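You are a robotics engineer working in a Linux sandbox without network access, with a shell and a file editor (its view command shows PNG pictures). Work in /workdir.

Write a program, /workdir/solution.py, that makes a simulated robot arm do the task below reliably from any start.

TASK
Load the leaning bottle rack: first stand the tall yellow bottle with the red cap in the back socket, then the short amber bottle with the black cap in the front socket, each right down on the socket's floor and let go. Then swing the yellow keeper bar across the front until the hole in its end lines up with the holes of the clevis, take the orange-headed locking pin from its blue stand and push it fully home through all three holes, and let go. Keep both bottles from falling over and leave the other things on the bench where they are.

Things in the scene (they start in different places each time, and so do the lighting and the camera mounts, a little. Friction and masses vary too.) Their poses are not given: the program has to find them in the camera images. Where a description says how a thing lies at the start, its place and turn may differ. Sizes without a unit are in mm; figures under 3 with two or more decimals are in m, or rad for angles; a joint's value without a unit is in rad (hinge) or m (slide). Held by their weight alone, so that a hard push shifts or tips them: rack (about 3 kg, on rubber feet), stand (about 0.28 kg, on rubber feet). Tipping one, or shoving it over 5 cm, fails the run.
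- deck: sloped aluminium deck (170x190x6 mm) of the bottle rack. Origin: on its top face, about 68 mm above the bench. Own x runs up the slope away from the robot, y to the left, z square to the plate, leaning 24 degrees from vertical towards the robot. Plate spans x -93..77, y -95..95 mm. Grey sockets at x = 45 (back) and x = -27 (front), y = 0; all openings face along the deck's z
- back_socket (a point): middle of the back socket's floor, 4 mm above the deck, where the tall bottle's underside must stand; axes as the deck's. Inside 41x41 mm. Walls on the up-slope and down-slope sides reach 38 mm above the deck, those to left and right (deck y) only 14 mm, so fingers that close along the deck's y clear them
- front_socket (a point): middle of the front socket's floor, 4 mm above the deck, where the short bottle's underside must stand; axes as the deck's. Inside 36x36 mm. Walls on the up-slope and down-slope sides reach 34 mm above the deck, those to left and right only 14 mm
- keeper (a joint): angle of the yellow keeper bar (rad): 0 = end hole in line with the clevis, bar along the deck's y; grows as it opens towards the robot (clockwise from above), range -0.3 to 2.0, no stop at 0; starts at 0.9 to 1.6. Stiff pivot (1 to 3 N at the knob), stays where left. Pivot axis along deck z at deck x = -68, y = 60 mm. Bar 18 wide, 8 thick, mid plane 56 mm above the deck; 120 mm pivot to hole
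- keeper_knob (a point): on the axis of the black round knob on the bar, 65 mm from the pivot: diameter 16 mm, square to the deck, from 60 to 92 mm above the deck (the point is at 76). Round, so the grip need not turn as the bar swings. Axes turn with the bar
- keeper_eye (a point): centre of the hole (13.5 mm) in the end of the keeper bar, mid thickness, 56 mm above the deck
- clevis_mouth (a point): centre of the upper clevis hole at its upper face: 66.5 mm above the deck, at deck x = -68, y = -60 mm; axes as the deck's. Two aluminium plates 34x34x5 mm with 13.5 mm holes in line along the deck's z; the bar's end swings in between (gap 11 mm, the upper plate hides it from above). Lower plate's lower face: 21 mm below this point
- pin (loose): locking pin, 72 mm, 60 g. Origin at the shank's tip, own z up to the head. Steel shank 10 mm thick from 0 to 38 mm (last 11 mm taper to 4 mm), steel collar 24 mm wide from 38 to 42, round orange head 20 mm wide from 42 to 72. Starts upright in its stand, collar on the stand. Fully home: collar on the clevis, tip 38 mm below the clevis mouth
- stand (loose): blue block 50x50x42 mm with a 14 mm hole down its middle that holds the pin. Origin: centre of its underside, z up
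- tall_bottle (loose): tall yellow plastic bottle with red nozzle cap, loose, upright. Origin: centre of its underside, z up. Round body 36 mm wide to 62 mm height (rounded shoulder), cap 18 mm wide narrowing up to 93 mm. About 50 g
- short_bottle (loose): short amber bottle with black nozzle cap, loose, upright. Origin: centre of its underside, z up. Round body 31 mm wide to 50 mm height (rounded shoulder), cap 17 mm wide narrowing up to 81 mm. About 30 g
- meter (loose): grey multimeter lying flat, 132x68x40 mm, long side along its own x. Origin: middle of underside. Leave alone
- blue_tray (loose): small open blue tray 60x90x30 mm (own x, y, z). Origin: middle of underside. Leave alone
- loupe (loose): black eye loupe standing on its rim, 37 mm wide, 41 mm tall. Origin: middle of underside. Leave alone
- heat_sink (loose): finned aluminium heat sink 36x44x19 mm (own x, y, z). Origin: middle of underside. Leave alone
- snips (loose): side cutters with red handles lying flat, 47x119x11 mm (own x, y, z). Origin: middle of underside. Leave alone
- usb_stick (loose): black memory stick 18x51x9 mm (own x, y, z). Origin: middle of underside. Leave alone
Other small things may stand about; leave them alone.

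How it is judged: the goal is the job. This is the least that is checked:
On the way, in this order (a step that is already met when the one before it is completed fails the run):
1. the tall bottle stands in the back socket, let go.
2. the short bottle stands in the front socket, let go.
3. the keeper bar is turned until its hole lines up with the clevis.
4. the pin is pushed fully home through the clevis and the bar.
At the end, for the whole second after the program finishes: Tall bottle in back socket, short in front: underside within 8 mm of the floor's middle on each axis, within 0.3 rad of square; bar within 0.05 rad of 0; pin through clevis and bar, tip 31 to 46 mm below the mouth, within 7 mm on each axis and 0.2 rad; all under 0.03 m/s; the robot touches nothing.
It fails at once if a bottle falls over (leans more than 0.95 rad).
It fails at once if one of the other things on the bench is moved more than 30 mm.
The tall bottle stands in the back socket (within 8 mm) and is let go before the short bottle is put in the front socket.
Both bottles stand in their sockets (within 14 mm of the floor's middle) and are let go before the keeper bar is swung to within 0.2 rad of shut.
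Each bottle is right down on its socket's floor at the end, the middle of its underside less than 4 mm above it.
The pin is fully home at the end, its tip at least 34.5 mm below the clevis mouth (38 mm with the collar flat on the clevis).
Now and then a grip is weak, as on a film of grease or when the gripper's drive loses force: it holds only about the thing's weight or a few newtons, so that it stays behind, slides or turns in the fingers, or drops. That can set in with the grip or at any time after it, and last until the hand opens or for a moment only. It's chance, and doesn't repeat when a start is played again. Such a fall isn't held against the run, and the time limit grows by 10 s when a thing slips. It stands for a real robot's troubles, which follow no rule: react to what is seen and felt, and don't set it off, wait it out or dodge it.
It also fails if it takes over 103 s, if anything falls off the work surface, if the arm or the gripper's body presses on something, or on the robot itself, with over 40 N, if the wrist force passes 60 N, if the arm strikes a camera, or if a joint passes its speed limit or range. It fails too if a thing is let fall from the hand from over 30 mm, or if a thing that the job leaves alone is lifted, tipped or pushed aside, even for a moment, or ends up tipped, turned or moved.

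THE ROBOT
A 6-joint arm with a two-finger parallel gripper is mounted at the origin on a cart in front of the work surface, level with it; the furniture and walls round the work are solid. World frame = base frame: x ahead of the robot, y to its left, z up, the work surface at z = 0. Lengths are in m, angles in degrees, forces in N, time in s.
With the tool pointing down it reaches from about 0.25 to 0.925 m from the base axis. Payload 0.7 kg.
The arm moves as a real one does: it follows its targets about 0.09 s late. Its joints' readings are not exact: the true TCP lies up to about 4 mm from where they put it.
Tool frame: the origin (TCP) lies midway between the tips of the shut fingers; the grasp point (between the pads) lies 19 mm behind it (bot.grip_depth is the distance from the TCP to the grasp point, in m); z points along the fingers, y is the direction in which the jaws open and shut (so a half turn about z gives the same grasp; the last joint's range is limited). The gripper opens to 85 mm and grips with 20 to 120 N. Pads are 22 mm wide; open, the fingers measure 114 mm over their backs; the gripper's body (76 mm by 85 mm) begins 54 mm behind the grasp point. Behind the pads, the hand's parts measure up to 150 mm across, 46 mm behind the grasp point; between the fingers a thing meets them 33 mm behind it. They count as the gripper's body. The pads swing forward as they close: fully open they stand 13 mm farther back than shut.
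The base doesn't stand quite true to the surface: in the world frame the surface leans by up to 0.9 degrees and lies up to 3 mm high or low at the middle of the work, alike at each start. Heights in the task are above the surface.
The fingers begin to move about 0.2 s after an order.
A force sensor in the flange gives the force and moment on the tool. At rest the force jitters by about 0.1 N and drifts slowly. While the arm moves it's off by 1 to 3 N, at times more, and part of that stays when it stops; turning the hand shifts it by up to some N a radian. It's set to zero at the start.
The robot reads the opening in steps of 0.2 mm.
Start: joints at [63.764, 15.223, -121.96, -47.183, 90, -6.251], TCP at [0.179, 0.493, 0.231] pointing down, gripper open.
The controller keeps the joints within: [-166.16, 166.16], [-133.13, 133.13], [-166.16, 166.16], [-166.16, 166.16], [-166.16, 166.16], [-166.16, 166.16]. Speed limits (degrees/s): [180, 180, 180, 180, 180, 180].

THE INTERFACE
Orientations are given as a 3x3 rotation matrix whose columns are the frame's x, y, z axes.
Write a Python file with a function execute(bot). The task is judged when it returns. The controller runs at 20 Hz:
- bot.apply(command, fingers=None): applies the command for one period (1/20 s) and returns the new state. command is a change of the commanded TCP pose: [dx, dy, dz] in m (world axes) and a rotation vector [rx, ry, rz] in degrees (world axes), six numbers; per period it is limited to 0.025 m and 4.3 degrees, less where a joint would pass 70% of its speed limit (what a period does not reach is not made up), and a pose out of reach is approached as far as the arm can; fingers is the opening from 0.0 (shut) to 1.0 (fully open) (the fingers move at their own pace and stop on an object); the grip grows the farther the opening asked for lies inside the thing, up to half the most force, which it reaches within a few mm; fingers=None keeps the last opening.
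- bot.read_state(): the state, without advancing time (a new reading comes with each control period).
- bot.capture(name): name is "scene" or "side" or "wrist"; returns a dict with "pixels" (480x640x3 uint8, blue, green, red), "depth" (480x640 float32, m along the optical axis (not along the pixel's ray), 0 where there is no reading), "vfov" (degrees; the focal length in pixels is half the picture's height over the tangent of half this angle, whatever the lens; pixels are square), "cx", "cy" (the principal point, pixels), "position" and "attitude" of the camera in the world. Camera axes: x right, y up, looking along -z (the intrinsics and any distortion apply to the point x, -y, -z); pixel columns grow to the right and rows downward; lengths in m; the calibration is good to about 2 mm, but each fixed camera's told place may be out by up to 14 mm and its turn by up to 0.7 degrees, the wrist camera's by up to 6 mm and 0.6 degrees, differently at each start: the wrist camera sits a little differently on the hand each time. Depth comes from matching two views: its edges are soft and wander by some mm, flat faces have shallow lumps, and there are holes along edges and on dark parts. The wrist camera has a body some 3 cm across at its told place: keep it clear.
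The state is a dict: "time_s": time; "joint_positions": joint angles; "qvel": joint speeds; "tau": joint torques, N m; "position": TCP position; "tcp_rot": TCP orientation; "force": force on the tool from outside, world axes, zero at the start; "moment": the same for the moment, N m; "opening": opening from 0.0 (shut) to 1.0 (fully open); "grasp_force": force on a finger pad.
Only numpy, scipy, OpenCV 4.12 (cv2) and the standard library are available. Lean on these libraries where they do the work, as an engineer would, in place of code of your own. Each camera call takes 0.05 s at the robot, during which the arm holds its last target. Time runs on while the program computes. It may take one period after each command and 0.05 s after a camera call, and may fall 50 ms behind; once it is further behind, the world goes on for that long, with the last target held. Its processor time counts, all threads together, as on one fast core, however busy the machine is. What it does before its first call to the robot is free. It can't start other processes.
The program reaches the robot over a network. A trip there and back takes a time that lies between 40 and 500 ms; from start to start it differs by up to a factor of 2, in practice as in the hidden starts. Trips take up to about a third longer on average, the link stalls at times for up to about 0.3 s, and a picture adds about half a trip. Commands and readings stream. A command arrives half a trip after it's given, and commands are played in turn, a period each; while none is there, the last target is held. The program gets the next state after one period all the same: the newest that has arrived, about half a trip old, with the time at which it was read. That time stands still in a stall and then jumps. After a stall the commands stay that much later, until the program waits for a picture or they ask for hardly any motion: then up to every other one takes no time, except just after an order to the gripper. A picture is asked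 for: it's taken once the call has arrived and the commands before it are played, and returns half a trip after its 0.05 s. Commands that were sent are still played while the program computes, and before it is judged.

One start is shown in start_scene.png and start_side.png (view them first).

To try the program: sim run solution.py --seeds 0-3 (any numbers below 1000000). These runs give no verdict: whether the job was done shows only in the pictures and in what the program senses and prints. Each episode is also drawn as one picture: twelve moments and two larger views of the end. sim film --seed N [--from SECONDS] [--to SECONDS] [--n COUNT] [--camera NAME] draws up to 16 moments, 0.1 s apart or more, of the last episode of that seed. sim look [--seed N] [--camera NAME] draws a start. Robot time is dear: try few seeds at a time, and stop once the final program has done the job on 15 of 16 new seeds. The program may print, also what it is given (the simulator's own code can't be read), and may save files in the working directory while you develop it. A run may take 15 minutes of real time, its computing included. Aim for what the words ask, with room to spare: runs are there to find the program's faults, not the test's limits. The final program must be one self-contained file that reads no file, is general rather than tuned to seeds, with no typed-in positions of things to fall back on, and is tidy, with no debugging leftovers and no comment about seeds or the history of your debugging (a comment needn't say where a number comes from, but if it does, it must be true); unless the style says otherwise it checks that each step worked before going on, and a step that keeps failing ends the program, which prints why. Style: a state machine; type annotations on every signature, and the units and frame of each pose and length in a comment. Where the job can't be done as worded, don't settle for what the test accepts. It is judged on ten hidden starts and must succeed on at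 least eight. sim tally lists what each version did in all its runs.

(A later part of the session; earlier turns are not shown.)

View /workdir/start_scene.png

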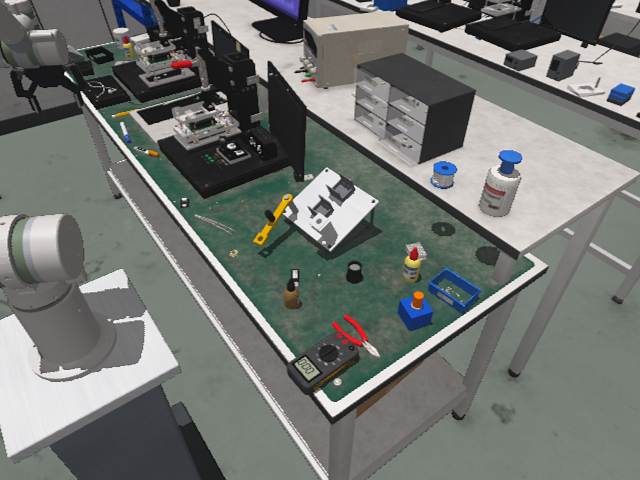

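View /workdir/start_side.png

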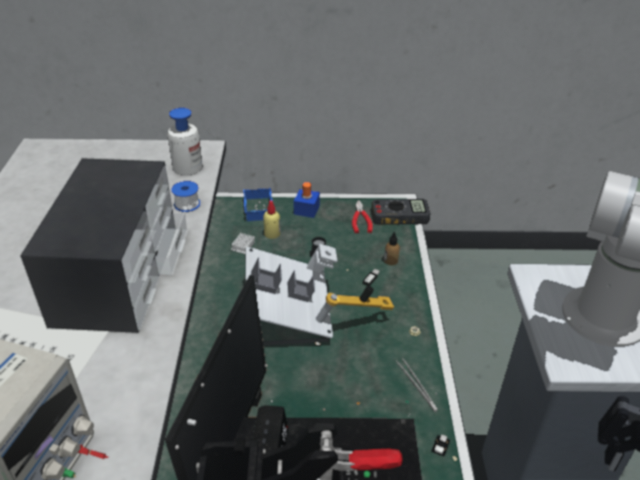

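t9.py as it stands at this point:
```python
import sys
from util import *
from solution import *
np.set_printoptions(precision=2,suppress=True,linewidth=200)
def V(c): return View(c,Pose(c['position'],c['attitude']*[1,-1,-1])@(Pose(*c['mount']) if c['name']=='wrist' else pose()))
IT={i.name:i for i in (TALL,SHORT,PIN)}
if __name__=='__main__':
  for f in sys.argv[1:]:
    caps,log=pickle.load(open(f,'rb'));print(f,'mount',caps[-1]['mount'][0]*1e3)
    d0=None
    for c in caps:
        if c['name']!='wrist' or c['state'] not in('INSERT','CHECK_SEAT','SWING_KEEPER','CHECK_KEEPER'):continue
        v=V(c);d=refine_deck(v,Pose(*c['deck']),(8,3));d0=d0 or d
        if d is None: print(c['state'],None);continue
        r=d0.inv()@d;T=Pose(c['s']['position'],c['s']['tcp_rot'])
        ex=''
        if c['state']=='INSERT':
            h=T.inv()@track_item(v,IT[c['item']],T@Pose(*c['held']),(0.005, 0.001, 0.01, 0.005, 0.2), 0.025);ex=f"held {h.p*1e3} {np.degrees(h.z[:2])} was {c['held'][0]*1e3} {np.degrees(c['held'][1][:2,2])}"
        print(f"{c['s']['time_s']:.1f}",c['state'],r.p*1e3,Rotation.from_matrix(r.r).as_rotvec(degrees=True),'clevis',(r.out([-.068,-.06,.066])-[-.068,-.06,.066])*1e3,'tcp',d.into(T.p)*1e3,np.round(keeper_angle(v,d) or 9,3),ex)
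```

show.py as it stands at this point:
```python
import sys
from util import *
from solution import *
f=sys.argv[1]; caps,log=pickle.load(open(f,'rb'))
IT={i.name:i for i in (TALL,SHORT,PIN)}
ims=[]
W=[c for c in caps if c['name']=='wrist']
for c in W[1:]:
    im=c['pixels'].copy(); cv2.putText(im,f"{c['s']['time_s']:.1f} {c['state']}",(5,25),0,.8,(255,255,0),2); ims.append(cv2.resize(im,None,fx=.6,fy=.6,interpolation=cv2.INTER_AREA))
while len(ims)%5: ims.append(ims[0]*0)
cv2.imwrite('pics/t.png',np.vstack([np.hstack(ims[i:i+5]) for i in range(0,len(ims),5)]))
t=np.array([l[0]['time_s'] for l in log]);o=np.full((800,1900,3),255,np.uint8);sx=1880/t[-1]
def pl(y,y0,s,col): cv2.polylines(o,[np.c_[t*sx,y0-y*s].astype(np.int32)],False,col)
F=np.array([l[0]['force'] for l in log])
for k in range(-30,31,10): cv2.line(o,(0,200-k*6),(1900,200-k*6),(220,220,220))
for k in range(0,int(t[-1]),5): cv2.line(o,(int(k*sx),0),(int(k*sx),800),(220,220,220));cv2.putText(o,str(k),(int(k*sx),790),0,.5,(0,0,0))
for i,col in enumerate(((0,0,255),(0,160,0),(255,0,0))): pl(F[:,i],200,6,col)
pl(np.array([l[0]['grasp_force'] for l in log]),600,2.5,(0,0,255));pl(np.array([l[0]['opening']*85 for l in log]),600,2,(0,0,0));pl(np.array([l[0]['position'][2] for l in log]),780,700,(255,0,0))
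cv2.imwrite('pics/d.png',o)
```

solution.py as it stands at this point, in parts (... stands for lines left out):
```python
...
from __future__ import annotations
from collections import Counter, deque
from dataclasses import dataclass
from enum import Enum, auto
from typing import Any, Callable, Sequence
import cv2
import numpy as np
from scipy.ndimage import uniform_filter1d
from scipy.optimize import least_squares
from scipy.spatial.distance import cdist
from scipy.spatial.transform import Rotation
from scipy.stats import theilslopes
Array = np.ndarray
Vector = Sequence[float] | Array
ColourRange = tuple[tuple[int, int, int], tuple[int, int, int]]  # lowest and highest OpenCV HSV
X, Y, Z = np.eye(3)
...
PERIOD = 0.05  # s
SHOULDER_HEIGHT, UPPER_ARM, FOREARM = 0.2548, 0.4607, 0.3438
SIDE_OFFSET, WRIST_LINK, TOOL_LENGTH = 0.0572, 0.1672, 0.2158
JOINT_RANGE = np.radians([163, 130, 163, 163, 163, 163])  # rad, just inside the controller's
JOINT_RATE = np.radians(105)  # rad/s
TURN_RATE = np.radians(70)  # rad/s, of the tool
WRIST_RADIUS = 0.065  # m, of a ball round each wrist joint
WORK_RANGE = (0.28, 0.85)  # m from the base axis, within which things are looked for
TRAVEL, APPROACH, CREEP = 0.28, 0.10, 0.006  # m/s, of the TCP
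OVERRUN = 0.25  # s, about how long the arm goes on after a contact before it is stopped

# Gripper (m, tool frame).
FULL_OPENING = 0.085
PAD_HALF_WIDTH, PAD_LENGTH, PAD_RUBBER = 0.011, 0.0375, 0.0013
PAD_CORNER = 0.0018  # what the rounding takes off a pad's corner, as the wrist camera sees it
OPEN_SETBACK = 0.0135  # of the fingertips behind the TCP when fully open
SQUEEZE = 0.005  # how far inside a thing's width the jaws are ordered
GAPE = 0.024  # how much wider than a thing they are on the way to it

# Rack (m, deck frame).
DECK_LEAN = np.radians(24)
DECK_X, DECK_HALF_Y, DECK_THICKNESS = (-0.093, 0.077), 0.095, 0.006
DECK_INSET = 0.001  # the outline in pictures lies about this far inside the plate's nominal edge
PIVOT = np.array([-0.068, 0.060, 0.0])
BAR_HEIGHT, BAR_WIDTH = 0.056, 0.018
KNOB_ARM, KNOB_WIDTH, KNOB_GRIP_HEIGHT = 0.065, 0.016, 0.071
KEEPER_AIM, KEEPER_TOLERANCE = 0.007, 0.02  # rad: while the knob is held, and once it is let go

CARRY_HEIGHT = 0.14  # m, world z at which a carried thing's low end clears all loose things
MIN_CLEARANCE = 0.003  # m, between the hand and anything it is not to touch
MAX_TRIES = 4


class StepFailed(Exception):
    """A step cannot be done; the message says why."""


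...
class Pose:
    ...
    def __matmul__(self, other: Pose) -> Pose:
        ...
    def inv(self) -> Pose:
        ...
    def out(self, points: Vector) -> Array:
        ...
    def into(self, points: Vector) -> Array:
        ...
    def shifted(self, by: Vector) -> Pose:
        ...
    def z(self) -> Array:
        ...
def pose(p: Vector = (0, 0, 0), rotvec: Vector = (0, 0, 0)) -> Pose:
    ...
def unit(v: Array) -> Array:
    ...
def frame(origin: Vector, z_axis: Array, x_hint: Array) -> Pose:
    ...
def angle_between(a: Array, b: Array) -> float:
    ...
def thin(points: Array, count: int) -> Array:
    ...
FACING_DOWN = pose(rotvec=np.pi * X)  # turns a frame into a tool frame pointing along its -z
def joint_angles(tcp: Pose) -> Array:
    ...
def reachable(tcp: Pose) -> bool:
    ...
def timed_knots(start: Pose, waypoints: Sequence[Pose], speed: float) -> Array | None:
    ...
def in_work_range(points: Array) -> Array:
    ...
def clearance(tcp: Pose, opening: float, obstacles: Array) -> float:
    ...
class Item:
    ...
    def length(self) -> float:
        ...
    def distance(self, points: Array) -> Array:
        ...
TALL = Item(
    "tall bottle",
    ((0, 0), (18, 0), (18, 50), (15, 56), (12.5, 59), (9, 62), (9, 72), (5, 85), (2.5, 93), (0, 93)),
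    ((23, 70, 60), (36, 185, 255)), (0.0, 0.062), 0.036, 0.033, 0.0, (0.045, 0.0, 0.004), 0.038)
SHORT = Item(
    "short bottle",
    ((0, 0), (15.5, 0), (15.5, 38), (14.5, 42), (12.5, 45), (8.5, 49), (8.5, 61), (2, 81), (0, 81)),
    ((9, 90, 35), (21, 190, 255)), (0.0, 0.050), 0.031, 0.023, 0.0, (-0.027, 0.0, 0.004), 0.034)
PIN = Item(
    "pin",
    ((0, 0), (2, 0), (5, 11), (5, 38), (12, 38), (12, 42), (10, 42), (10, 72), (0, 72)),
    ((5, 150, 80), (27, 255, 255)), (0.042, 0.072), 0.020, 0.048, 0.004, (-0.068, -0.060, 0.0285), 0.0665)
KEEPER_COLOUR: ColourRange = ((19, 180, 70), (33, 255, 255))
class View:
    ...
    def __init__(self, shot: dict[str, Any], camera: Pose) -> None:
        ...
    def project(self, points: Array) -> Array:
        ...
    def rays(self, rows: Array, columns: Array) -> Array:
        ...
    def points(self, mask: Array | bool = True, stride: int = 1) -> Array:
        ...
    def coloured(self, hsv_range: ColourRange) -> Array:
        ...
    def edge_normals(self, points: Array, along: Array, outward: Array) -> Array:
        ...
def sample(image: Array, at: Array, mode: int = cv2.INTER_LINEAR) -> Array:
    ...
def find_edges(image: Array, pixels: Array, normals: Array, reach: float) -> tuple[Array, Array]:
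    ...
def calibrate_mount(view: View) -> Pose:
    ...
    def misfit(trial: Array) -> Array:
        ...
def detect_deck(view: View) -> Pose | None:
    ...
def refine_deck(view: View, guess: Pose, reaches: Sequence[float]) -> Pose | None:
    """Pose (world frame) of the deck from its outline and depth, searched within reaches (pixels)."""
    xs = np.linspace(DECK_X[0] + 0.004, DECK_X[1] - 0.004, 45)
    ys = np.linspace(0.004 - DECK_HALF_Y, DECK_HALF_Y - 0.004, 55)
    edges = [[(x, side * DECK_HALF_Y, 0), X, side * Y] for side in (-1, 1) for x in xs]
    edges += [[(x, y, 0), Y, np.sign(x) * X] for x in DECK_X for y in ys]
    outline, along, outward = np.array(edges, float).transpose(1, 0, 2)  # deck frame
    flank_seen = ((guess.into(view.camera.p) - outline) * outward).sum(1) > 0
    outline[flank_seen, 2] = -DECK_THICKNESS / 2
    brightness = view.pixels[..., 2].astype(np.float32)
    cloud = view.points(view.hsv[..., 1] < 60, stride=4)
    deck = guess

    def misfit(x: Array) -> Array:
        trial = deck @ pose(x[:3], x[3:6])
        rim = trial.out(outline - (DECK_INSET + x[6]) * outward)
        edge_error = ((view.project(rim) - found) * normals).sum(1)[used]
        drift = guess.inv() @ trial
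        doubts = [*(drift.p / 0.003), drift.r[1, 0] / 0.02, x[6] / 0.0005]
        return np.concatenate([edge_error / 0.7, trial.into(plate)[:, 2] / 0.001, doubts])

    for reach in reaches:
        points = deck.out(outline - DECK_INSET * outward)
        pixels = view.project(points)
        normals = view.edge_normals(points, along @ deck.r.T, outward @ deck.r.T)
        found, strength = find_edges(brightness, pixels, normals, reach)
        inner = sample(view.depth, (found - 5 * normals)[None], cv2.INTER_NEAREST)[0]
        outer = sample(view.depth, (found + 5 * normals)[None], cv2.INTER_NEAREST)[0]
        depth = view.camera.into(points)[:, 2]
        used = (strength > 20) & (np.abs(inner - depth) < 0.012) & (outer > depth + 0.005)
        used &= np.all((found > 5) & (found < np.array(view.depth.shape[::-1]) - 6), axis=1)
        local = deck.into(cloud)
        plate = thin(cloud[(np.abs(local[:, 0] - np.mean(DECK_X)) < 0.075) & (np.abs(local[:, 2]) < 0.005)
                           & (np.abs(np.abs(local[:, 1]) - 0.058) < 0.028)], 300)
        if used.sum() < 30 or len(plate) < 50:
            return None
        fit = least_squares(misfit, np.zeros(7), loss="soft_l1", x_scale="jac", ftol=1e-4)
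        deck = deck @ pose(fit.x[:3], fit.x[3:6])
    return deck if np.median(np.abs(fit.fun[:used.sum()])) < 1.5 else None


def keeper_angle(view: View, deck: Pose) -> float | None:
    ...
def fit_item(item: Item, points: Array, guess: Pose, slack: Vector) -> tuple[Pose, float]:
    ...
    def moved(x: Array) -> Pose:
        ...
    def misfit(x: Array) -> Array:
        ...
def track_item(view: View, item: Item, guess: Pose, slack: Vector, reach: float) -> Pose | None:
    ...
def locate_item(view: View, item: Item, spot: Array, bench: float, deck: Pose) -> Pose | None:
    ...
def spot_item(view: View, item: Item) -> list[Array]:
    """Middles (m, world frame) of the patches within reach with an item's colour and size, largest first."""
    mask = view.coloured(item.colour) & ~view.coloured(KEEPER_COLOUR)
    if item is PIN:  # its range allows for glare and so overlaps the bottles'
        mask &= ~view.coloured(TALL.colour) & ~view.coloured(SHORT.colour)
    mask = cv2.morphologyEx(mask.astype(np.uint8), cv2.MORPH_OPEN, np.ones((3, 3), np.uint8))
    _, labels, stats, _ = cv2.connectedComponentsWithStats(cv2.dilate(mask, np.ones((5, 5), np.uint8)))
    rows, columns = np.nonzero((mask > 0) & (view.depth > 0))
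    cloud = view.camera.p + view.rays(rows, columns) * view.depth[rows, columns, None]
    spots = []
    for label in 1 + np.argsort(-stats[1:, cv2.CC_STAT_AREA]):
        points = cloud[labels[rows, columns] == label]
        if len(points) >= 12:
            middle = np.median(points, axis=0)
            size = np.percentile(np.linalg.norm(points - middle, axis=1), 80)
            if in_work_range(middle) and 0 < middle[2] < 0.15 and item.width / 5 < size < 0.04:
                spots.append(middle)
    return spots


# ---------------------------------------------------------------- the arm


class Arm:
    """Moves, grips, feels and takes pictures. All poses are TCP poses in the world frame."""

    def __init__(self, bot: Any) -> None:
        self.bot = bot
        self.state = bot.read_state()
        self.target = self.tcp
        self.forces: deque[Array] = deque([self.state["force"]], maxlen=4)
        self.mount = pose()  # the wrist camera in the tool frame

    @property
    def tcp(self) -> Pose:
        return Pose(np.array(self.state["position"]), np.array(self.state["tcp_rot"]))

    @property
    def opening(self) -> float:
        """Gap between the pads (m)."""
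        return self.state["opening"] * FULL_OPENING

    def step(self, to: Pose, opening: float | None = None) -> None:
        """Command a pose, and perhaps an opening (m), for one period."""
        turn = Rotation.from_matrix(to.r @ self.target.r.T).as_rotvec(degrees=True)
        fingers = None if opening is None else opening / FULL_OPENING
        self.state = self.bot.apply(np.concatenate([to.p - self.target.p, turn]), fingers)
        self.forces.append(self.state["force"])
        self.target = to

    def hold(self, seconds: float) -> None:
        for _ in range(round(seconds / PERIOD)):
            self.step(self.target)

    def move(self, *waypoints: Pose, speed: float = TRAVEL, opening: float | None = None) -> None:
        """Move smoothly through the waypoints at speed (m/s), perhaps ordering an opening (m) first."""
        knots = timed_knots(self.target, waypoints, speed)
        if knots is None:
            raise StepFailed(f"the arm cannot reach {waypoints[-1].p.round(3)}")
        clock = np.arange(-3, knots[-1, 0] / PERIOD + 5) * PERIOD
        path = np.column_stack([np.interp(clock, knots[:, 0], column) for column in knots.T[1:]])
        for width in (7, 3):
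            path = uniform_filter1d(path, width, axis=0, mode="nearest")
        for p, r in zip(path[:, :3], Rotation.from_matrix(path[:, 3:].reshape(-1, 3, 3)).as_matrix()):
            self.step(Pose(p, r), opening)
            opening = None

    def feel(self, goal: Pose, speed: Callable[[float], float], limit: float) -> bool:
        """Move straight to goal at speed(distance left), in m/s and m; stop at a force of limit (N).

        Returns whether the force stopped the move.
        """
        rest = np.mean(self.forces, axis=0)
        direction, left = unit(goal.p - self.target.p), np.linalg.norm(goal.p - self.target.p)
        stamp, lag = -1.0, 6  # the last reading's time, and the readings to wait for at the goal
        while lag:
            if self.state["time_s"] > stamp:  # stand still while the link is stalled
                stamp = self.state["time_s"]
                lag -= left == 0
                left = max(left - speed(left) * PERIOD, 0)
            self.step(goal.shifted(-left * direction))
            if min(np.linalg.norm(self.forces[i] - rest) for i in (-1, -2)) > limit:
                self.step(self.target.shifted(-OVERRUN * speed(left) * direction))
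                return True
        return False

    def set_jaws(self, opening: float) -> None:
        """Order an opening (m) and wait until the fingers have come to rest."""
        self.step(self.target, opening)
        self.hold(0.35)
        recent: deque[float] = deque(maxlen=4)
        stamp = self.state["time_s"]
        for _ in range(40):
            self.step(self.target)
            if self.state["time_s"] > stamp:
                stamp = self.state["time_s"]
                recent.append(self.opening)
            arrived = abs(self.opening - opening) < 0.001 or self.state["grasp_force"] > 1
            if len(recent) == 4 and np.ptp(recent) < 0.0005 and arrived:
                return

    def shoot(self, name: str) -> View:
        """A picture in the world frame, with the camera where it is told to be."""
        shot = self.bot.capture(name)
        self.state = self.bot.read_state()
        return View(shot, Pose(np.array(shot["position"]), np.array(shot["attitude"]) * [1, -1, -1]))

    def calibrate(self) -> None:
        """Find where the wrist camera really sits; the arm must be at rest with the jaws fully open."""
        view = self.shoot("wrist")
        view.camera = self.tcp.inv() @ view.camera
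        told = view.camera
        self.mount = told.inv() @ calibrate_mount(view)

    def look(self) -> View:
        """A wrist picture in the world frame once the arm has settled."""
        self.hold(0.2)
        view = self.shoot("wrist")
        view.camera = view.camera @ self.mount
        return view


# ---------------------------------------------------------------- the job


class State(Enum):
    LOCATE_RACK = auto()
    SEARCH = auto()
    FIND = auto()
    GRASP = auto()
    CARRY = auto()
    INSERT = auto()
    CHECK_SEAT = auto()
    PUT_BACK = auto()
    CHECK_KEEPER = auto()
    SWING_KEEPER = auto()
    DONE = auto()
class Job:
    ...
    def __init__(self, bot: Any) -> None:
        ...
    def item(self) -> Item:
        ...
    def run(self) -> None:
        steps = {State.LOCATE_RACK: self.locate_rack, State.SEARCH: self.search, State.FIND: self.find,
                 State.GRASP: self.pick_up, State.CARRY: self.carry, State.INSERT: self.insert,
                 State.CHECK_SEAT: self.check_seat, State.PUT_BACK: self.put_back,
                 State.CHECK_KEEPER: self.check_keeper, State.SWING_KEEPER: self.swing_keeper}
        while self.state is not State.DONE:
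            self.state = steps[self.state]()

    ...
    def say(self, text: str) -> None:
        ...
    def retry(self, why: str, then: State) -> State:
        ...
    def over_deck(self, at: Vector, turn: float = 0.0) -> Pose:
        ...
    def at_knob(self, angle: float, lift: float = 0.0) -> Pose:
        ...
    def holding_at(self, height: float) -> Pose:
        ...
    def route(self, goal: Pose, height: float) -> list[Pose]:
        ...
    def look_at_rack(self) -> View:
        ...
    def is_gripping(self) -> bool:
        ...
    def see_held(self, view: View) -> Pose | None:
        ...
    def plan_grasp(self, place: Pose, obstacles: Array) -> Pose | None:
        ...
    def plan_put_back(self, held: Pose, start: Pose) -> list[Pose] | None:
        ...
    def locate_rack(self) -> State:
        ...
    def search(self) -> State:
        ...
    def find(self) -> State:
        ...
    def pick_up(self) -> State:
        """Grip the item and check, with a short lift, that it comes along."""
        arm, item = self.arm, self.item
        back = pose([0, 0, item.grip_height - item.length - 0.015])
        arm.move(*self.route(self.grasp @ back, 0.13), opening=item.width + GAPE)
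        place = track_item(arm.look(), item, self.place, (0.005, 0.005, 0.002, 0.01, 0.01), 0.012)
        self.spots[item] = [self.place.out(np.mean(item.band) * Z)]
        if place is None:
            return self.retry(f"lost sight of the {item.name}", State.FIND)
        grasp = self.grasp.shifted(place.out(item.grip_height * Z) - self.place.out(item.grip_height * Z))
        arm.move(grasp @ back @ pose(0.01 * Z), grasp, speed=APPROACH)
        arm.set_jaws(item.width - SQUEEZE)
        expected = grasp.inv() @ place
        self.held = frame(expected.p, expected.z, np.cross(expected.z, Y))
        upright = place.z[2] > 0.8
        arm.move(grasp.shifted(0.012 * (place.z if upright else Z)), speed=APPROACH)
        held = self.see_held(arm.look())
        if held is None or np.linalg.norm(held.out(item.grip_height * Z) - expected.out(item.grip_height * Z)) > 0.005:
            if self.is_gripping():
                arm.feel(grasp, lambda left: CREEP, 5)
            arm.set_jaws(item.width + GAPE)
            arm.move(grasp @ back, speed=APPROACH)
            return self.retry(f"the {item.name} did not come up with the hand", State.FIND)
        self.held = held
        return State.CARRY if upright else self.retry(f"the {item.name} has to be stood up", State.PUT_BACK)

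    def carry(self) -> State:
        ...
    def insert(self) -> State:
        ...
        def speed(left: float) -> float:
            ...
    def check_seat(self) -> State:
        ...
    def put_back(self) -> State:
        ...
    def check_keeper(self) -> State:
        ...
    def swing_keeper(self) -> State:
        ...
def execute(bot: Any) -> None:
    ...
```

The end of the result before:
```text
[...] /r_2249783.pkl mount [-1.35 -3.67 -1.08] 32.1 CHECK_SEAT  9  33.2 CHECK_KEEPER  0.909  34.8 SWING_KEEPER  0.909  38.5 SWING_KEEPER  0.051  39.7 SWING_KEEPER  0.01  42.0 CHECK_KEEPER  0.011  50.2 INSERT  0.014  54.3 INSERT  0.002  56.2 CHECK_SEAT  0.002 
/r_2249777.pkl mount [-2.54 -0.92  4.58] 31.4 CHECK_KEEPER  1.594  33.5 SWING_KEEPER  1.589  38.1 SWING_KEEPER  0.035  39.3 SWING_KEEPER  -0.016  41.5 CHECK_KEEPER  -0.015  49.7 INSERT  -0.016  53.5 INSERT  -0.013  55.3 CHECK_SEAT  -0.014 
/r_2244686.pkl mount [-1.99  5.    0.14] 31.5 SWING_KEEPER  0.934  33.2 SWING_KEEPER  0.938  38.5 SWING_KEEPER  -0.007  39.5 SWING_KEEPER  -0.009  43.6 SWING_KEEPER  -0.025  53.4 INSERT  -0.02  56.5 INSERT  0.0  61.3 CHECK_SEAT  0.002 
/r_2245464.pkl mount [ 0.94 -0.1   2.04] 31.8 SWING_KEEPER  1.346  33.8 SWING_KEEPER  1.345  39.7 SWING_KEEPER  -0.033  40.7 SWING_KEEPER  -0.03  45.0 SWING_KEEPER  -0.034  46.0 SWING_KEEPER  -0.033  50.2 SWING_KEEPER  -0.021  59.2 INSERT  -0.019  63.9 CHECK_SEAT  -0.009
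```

```bash
cd /workdir; cp solution.py s_a.py; python3 - <<'E'
s=open('solution.py').read()
def rep(a,b):
    global s
    assert a in s,a
    s=s.replace(a,b)
rep('''        rim = trial.out(outline - (DECK_INSET + x[6]) * outward)
        edge_error = ((view.project(rim) - found) * normals).sum(1)[used]
''','''        edge_error = ((view.project(trial.out(outline)) - found) * normals).sum(1)[used]
        rescaled = plate + x[6] * (plate - view.camera.p)  # depth readings are a little off in scale
''')
rep("x[6] / 0.0005]","x[6] / 0.005]")
rep("trial.into(plate)[:, 2] / 0.001","trial.into(rescaled)[:, 2] / 0.001")
rep("points = deck.out(outline - DECK_INSET * outward)","points = deck.out(outline)")
rep("    flank_seen =","    outline -= DECK_INSET * outward\n    flank_seen =")
open('solution.py','w').write(s)
E
cat > t16.py <<'E'
from t9 import *
import solution as S,s_a
for M in (s_a,S):
  print(M.__name__)
  for f in sorted(glob.glob('data/r_*')+glob.glob('old/r_*')):
    caps,log=pickle.load(open(f,'rb'));o=[]
    for c in caps:
        if c['item']=='pin' and c['state'] in('INSERT','CHECK_SEAT'):
            v=V(c);d=M.refine_deck(v,M.refine_deck(v,Pose(*c['deck']),(8,3)),(8,3));a=keeper_angle(v,d);t=S.theilslopes;S.theilslopes=lambda *a:[0];b=keeper_angle(v,d);S.theilslopes=t
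            o.append((b-a)*65)
            if c['state']=='CHECK_SEAT':
                for it in (TALL,SHORT,PIN):
                    h=d@pose(it.seat);p=track_item(v,it,h,(0.003, 0.003, 0.01, 0.05, 0.05), 0.02);o.append(h.into(p.p)[2]*1e3 if p else 99)
    print(f,np.array(o))
E
python3 t16.py
```

```text
s_a
data/r_2249774.pkl [0.54 0.93 0.82 1.38 1.2  0.34]
data/r_2249777.pkl [ 0.63  0.22  0.66  1.05  0.87 -0.27]
data/r_2249783.pkl [ 0.09  0.42  0.31  0.77  0.58 -0.47]
data/r_2249833.pkl [ 0.65  0.47  0.59  0.35  0.25 -0.13]
old/r_2243337.pkl [ 0.63  0.25  0.74  0.81 -0.12]
old/r_2244501.pkl [ 0.09 -0.    0.47 -0.24 -0.49]
old/r_2244686.pkl [-0.02  0.3   0.17  0.24  0.3  -0.72]
old/r_2244694.pkl [ 0.73  0.45  0.92  0.8  -0.22]
old/r_2245059.pkl []
old/r_2245464.pkl [ 0.82  0.9   0.83  0.67 -0.04]
solution
data/r_2249774.pkl [ 0.19  0.3   0.27 -1.27 -1.4  -2.18]
data/r_2249777.pkl [ 0.44 -0.15  0.45 -0.09 -0.31 -1.38]
data/r_2249783.pkl [-0.06  0.37  0.21  0.24 -0.07 -1.08]
data/r_2249833.pkl [ 0.49  0.17  0.34 -0.8  -1.1  -1.56]
old/r_2243337.pkl [ 0.51  0.28  0.15  0.13 -0.87]
old/r_2244501.pkl [ 0.18  0.02  0.64 -0.05 -0.3 ]
old/r_2244686.pkl [ 0.29  0.51  0.36  0.87  0.97 -0.03]
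old/r_2244694.pkl [ 0.43  0.2  -0.29 -0.47 -1.42]
old/r_2245059.pkl []
old/r_2245464.pkl [ 0.56  0.49 -0.44 -0.51 -1.2 ]
```

```bash
cd /workdir; cp s_a.py solution.py; rm s_a.py; grep -n "theilslopes\|OVERRUN\|DECK_INSET" solution.py
cat > slip.txt <<'E'

# test harness: loosen the fingers for a while, behind the program's back
_ap=_Rec.apply
def _apply(s,c,f=None):
    j=_job[0]; st=s.b.read_state()
    if not hasattr(s,'k'): s.k={}; s.last=1.0; s.n=0
    if f is not None: s.last=f
    for i,(item,state,tick,dur) in enumerate(SLIPS):
        if j.item.name.startswith(item) and j.state.name==state and st['grasp_force']>1 and s.n==0:
            s.k[i]=s.k.get(i,0)+1
            if s.k[i]==tick: s.n=dur; f=(j.item.width+.004)/.085; print('loosened at',st['time_s'],st['position'].round(3)); return _ap(s,c,f)
    if s.n:
        s.n-=1
        if s.n==0: f=s.last
    return _ap(s,c,f)
_Rec.apply=_apply
E
cat > sl.sh <<'E'
(cat solution.py wrap.txt slip.txt; echo "SLIPS=$2") > devslip.py; sim run devslip.py --seeds $1
E
bash sl.sh 8 "[('tall','GRASP',2,22),('pin','INSERT',45,10),('short','CARRY',18,10)]"
```

```text
24:from scipy.stats import theilslopes
41:OVERRUN = 0.25  # s, about how long the arm goes on after a contact before it is stopped
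54:DECK_INSET = 0.001  # the outline in pictures lies about this far inside the plate's nominal edge
395:        rim = trial.out(outline - (DECK_INSET + x[6]) * outward)
402:        points = deck.out(outline - DECK_INSET * outward)
443:    return rough + float(theilslopes((np.array(middles) - rough) * rings, rings)[0])
589:                self.step(self.target.shifted(-OVERRUN * speed(left) * direction))
seed 8: ran (56.34 s, 0.67 s of it while the program computed)
  peaks (forces smoothed over 0.04 s; joint_speed as a share of its limit): {'wrist_N': 18.35, 'joint_speed': 0.41}
  printed:
    loosened at 8.4083 [ 0.474 -0.173  0.036]
     11.2 s  the tall bottle did not come up with the hand
     25.8 s  the tall bottle is seated: [-2.8  0.1  0.3] mm from home, leaning 0.01 rad
     36.5 s  the short bottle did not come up with the hand
    loosened at 43.0167 [ 0.514 -0.359  0.144]
     45.7 s  the short bottle has slipped out of the hand
     49.7 s  there is no room to grip the short bottle
     51.7 s  the short bottle is not where it seemed to be
     53.6 s  there is no room to grip the short bottle
     54.7 s  stopped in FIND: there is no room to grip the short bottle (4 failures in this step)
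    q3 min -147.4 q4 min -104.8 deck [ 0.615 -0.006  0.069] data/r_2255175.pkl
seed 8 drawn, picture: /workdir/pics/film_17_8.png
1 run
```

```bash
cd /workdir; python3 show.py data/r_2255175.pkl
```

View /workdir/pics/t.png

View /workdir/pics/d.png

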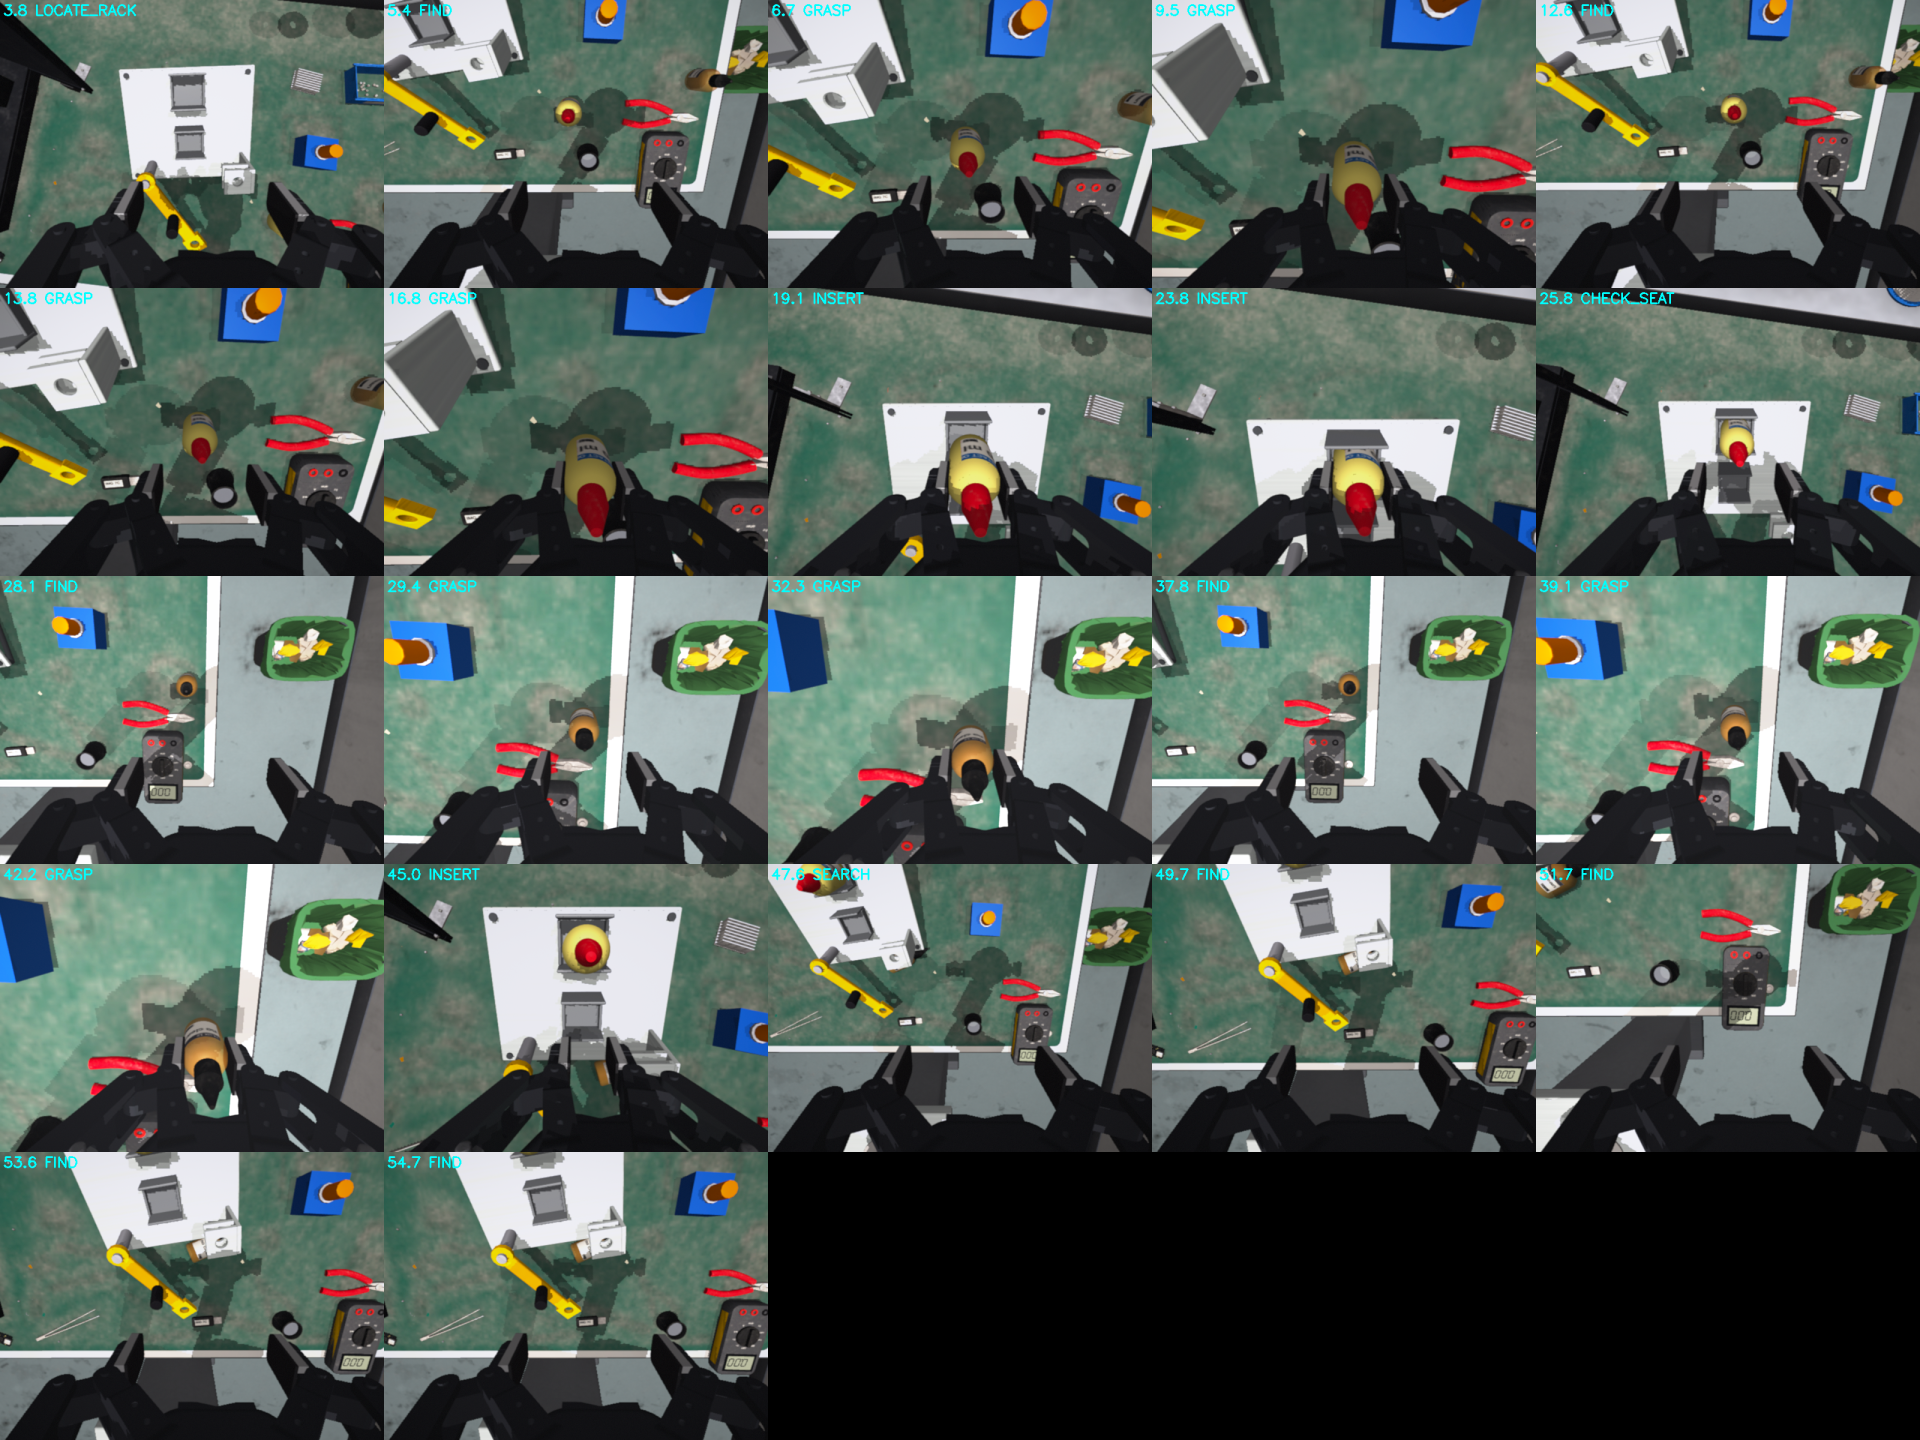

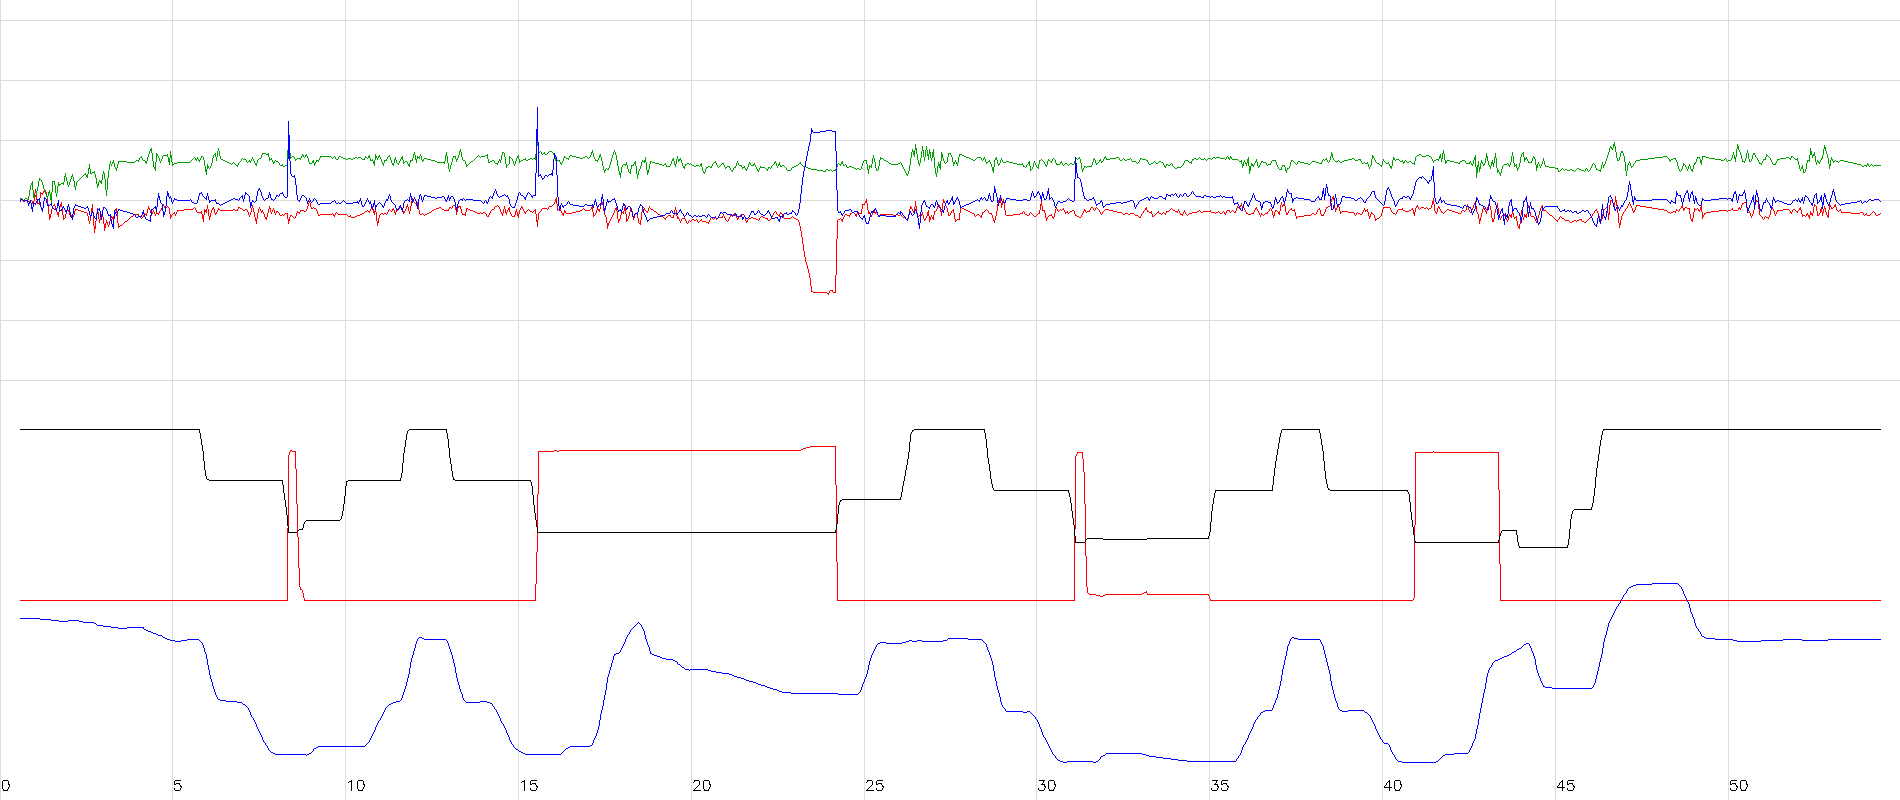

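```bash
cd /workdir; python3 - <<'E'
s=open('solution.py').read()
def rep(a,b):
    global s
    assert a in s,a
    s=s.replace(a,b)
rep('''        if held is None or np.linalg.norm(held.out(item.grip_height * Z) - expected.out(item.grip_height * Z)) > 0.005:
            if self.is_gripping():
                arm.feel(grasp, lambda left: CREEP, 5)
''','''        grip = item.grip_height * Z
        if (held is None or arm.state["grasp_force"] < FIRM_GRIP
                or np.linalg.norm(held.out(grip) - expected.out(grip)) > 0.005):
            if self.is_gripping():
                arm.feel(grasp, lambda left: 2 * CREEP, 5)
''')
rep("did not come up with the hand","is not firmly in the hand")
rep("GAPE = 0.024","FIRM_GRIP = 20.0  # N on a pad, the least for carrying a thing away\nGAPE = 0.024")
rep("MAX_TRIES = 4","MAX_TRIES = 5")
open('solution.py','w').write(s)
E
bash sl.sh 4 "[('tall','CARRY',14,10)]"; bash sl.sh 7 "[('short','CARRY',14,10)]"; bash sl.sh 2 "[('pin','CARRY',16,10)]"
```

```text
seed 4: stopped at 93.42 s: the program stopped with an error, or used up its computing time (93.42 s, 0.33 s of it while the program computed)
  peaks (forces smoothed over 0.04 s; joint_speed as a share of its limit): {'wrist_N': 21.32, 'joint_speed': 0.59}
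  printed:
    Traceback (most recent call last):
      File "/workdir/devslip.py", line 986, in execute
        pickle.dump((r.caps,r.log),open(n,"wb"))
        ~~~~~~~~~~~^^^^^^^^^^^^^^^^^^^^^^^^^^^^^
    OSError: [Errno 27] File too large
    loosened at 10.0333 [ 0.574 -0.299  0.123]
     12.8 s  the tall bottle has slipped out of the hand
     23.7 s  the tall bottle is not firmly in the hand
     29.9 s  the tall bottle has to be stood up
     54.0 s  the tall bottle is seated: [-2.8  0.   0.6] mm from home, leaning 0.02 rad
     68.1 s  the short bottle is seated: [-2.9  1.3  0.8] mm from home, leaning 0.02 rad
     69.1 s  the keeper stands at 1.533 rad
     79.1 s  the keeper is shut: 0.002 rad
     93.4 s  the pin is seated: [ 2.7  0.5 -0.4] mm from home, leaning 0.08 rad
     93.4 s  done
    q3 min -150.8 q4 min -133.6 deck [0.636 0.046 0.07 ] data/r_2256704.pkl
seed 4 drawn, picture: /workdir/pics/film_18_4.png
1 run
seed 7: ran (46.05 s, 0.85 s of it while the program computed)
  peaks (forces smoothed over 0.04 s; joint_speed as a share of its limit): {'wrist_N': 18.86, 'joint_speed': 0.57}
  printed:
     19.0 s  the tall bottle is seated: [-3.2 -0.3  1.2] mm from home, leaning 0.00 rad
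     28.1 s  the short bottle is not firmly in the hand
    loosened at 34.2833 [ 0.628 -0.2    0.099]
     36.7 s  the short bottle has slipped out of the hand
     40.2 s  there is no room to grip the short bottle
     41.2 s  there is no room to grip the short bottle
     42.3 s  there is no room to grip the short bottle
     43.3 s  there is no room to grip the short bottle
     44.4 s  stopped in FIND: there is no room to grip the short bottle (5 failures in this step)
    q3 min -143.8 q4 min -103.7 deck [0.658 0.037 0.068] data/r_2257305.pkl
seed 7 drawn, picture: /workdir/pics/film_19_7.png
1 run
seed 2: stopped at 71.42 s: the program stopped with an error, or used up its computing time (71.42 s, 0.15 s of it while the program computed)
  peaks (forces smoothed over 0.04 s; joint_speed as a share of its limit): {'wrist_N': 18.04, 'joint_speed': 0.58}
  printed:
    Traceback (most recent call last):
      File "/workdir/devslip.py", line 986, in execute
        pickle.dump((r.caps,r.log),open(n,"wb"))
        ~~~~~~~~~~~^^^^^^^^^^^^^^^^^^^^^^^^^^^^^
    OSError: [Errno 27] File too large
     17.9 s  the tall bottle is seated: [-2.9 -0.5  0.5] mm from home, leaning 0.02 rad
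     33.4 s  the short bottle is seated: [-1.9 -0.5  0.3] mm from home, leaning 0.03 rad
     34.5 s  the keeper stands at 0.911 rad
     43.3 s  the keeper is shut: 0.001 rad
    loosened at 49.875 [ 0.628 -0.223  0.155]
     52.2 s  the pin has slipped out of the hand
     61.7 s  the pin has to be stood up
     71.3 s  stopped in PUT_BACK: the arm cannot reach [ 0.642 -0.289  0.082]
    q3 min -154.7 q4 min -146.4 deck [0.628 0.044 0.069] data/r_2258160.pkl
seed 2 drawn, picture: /workdir/pics/film_20_2.png
1 run
```

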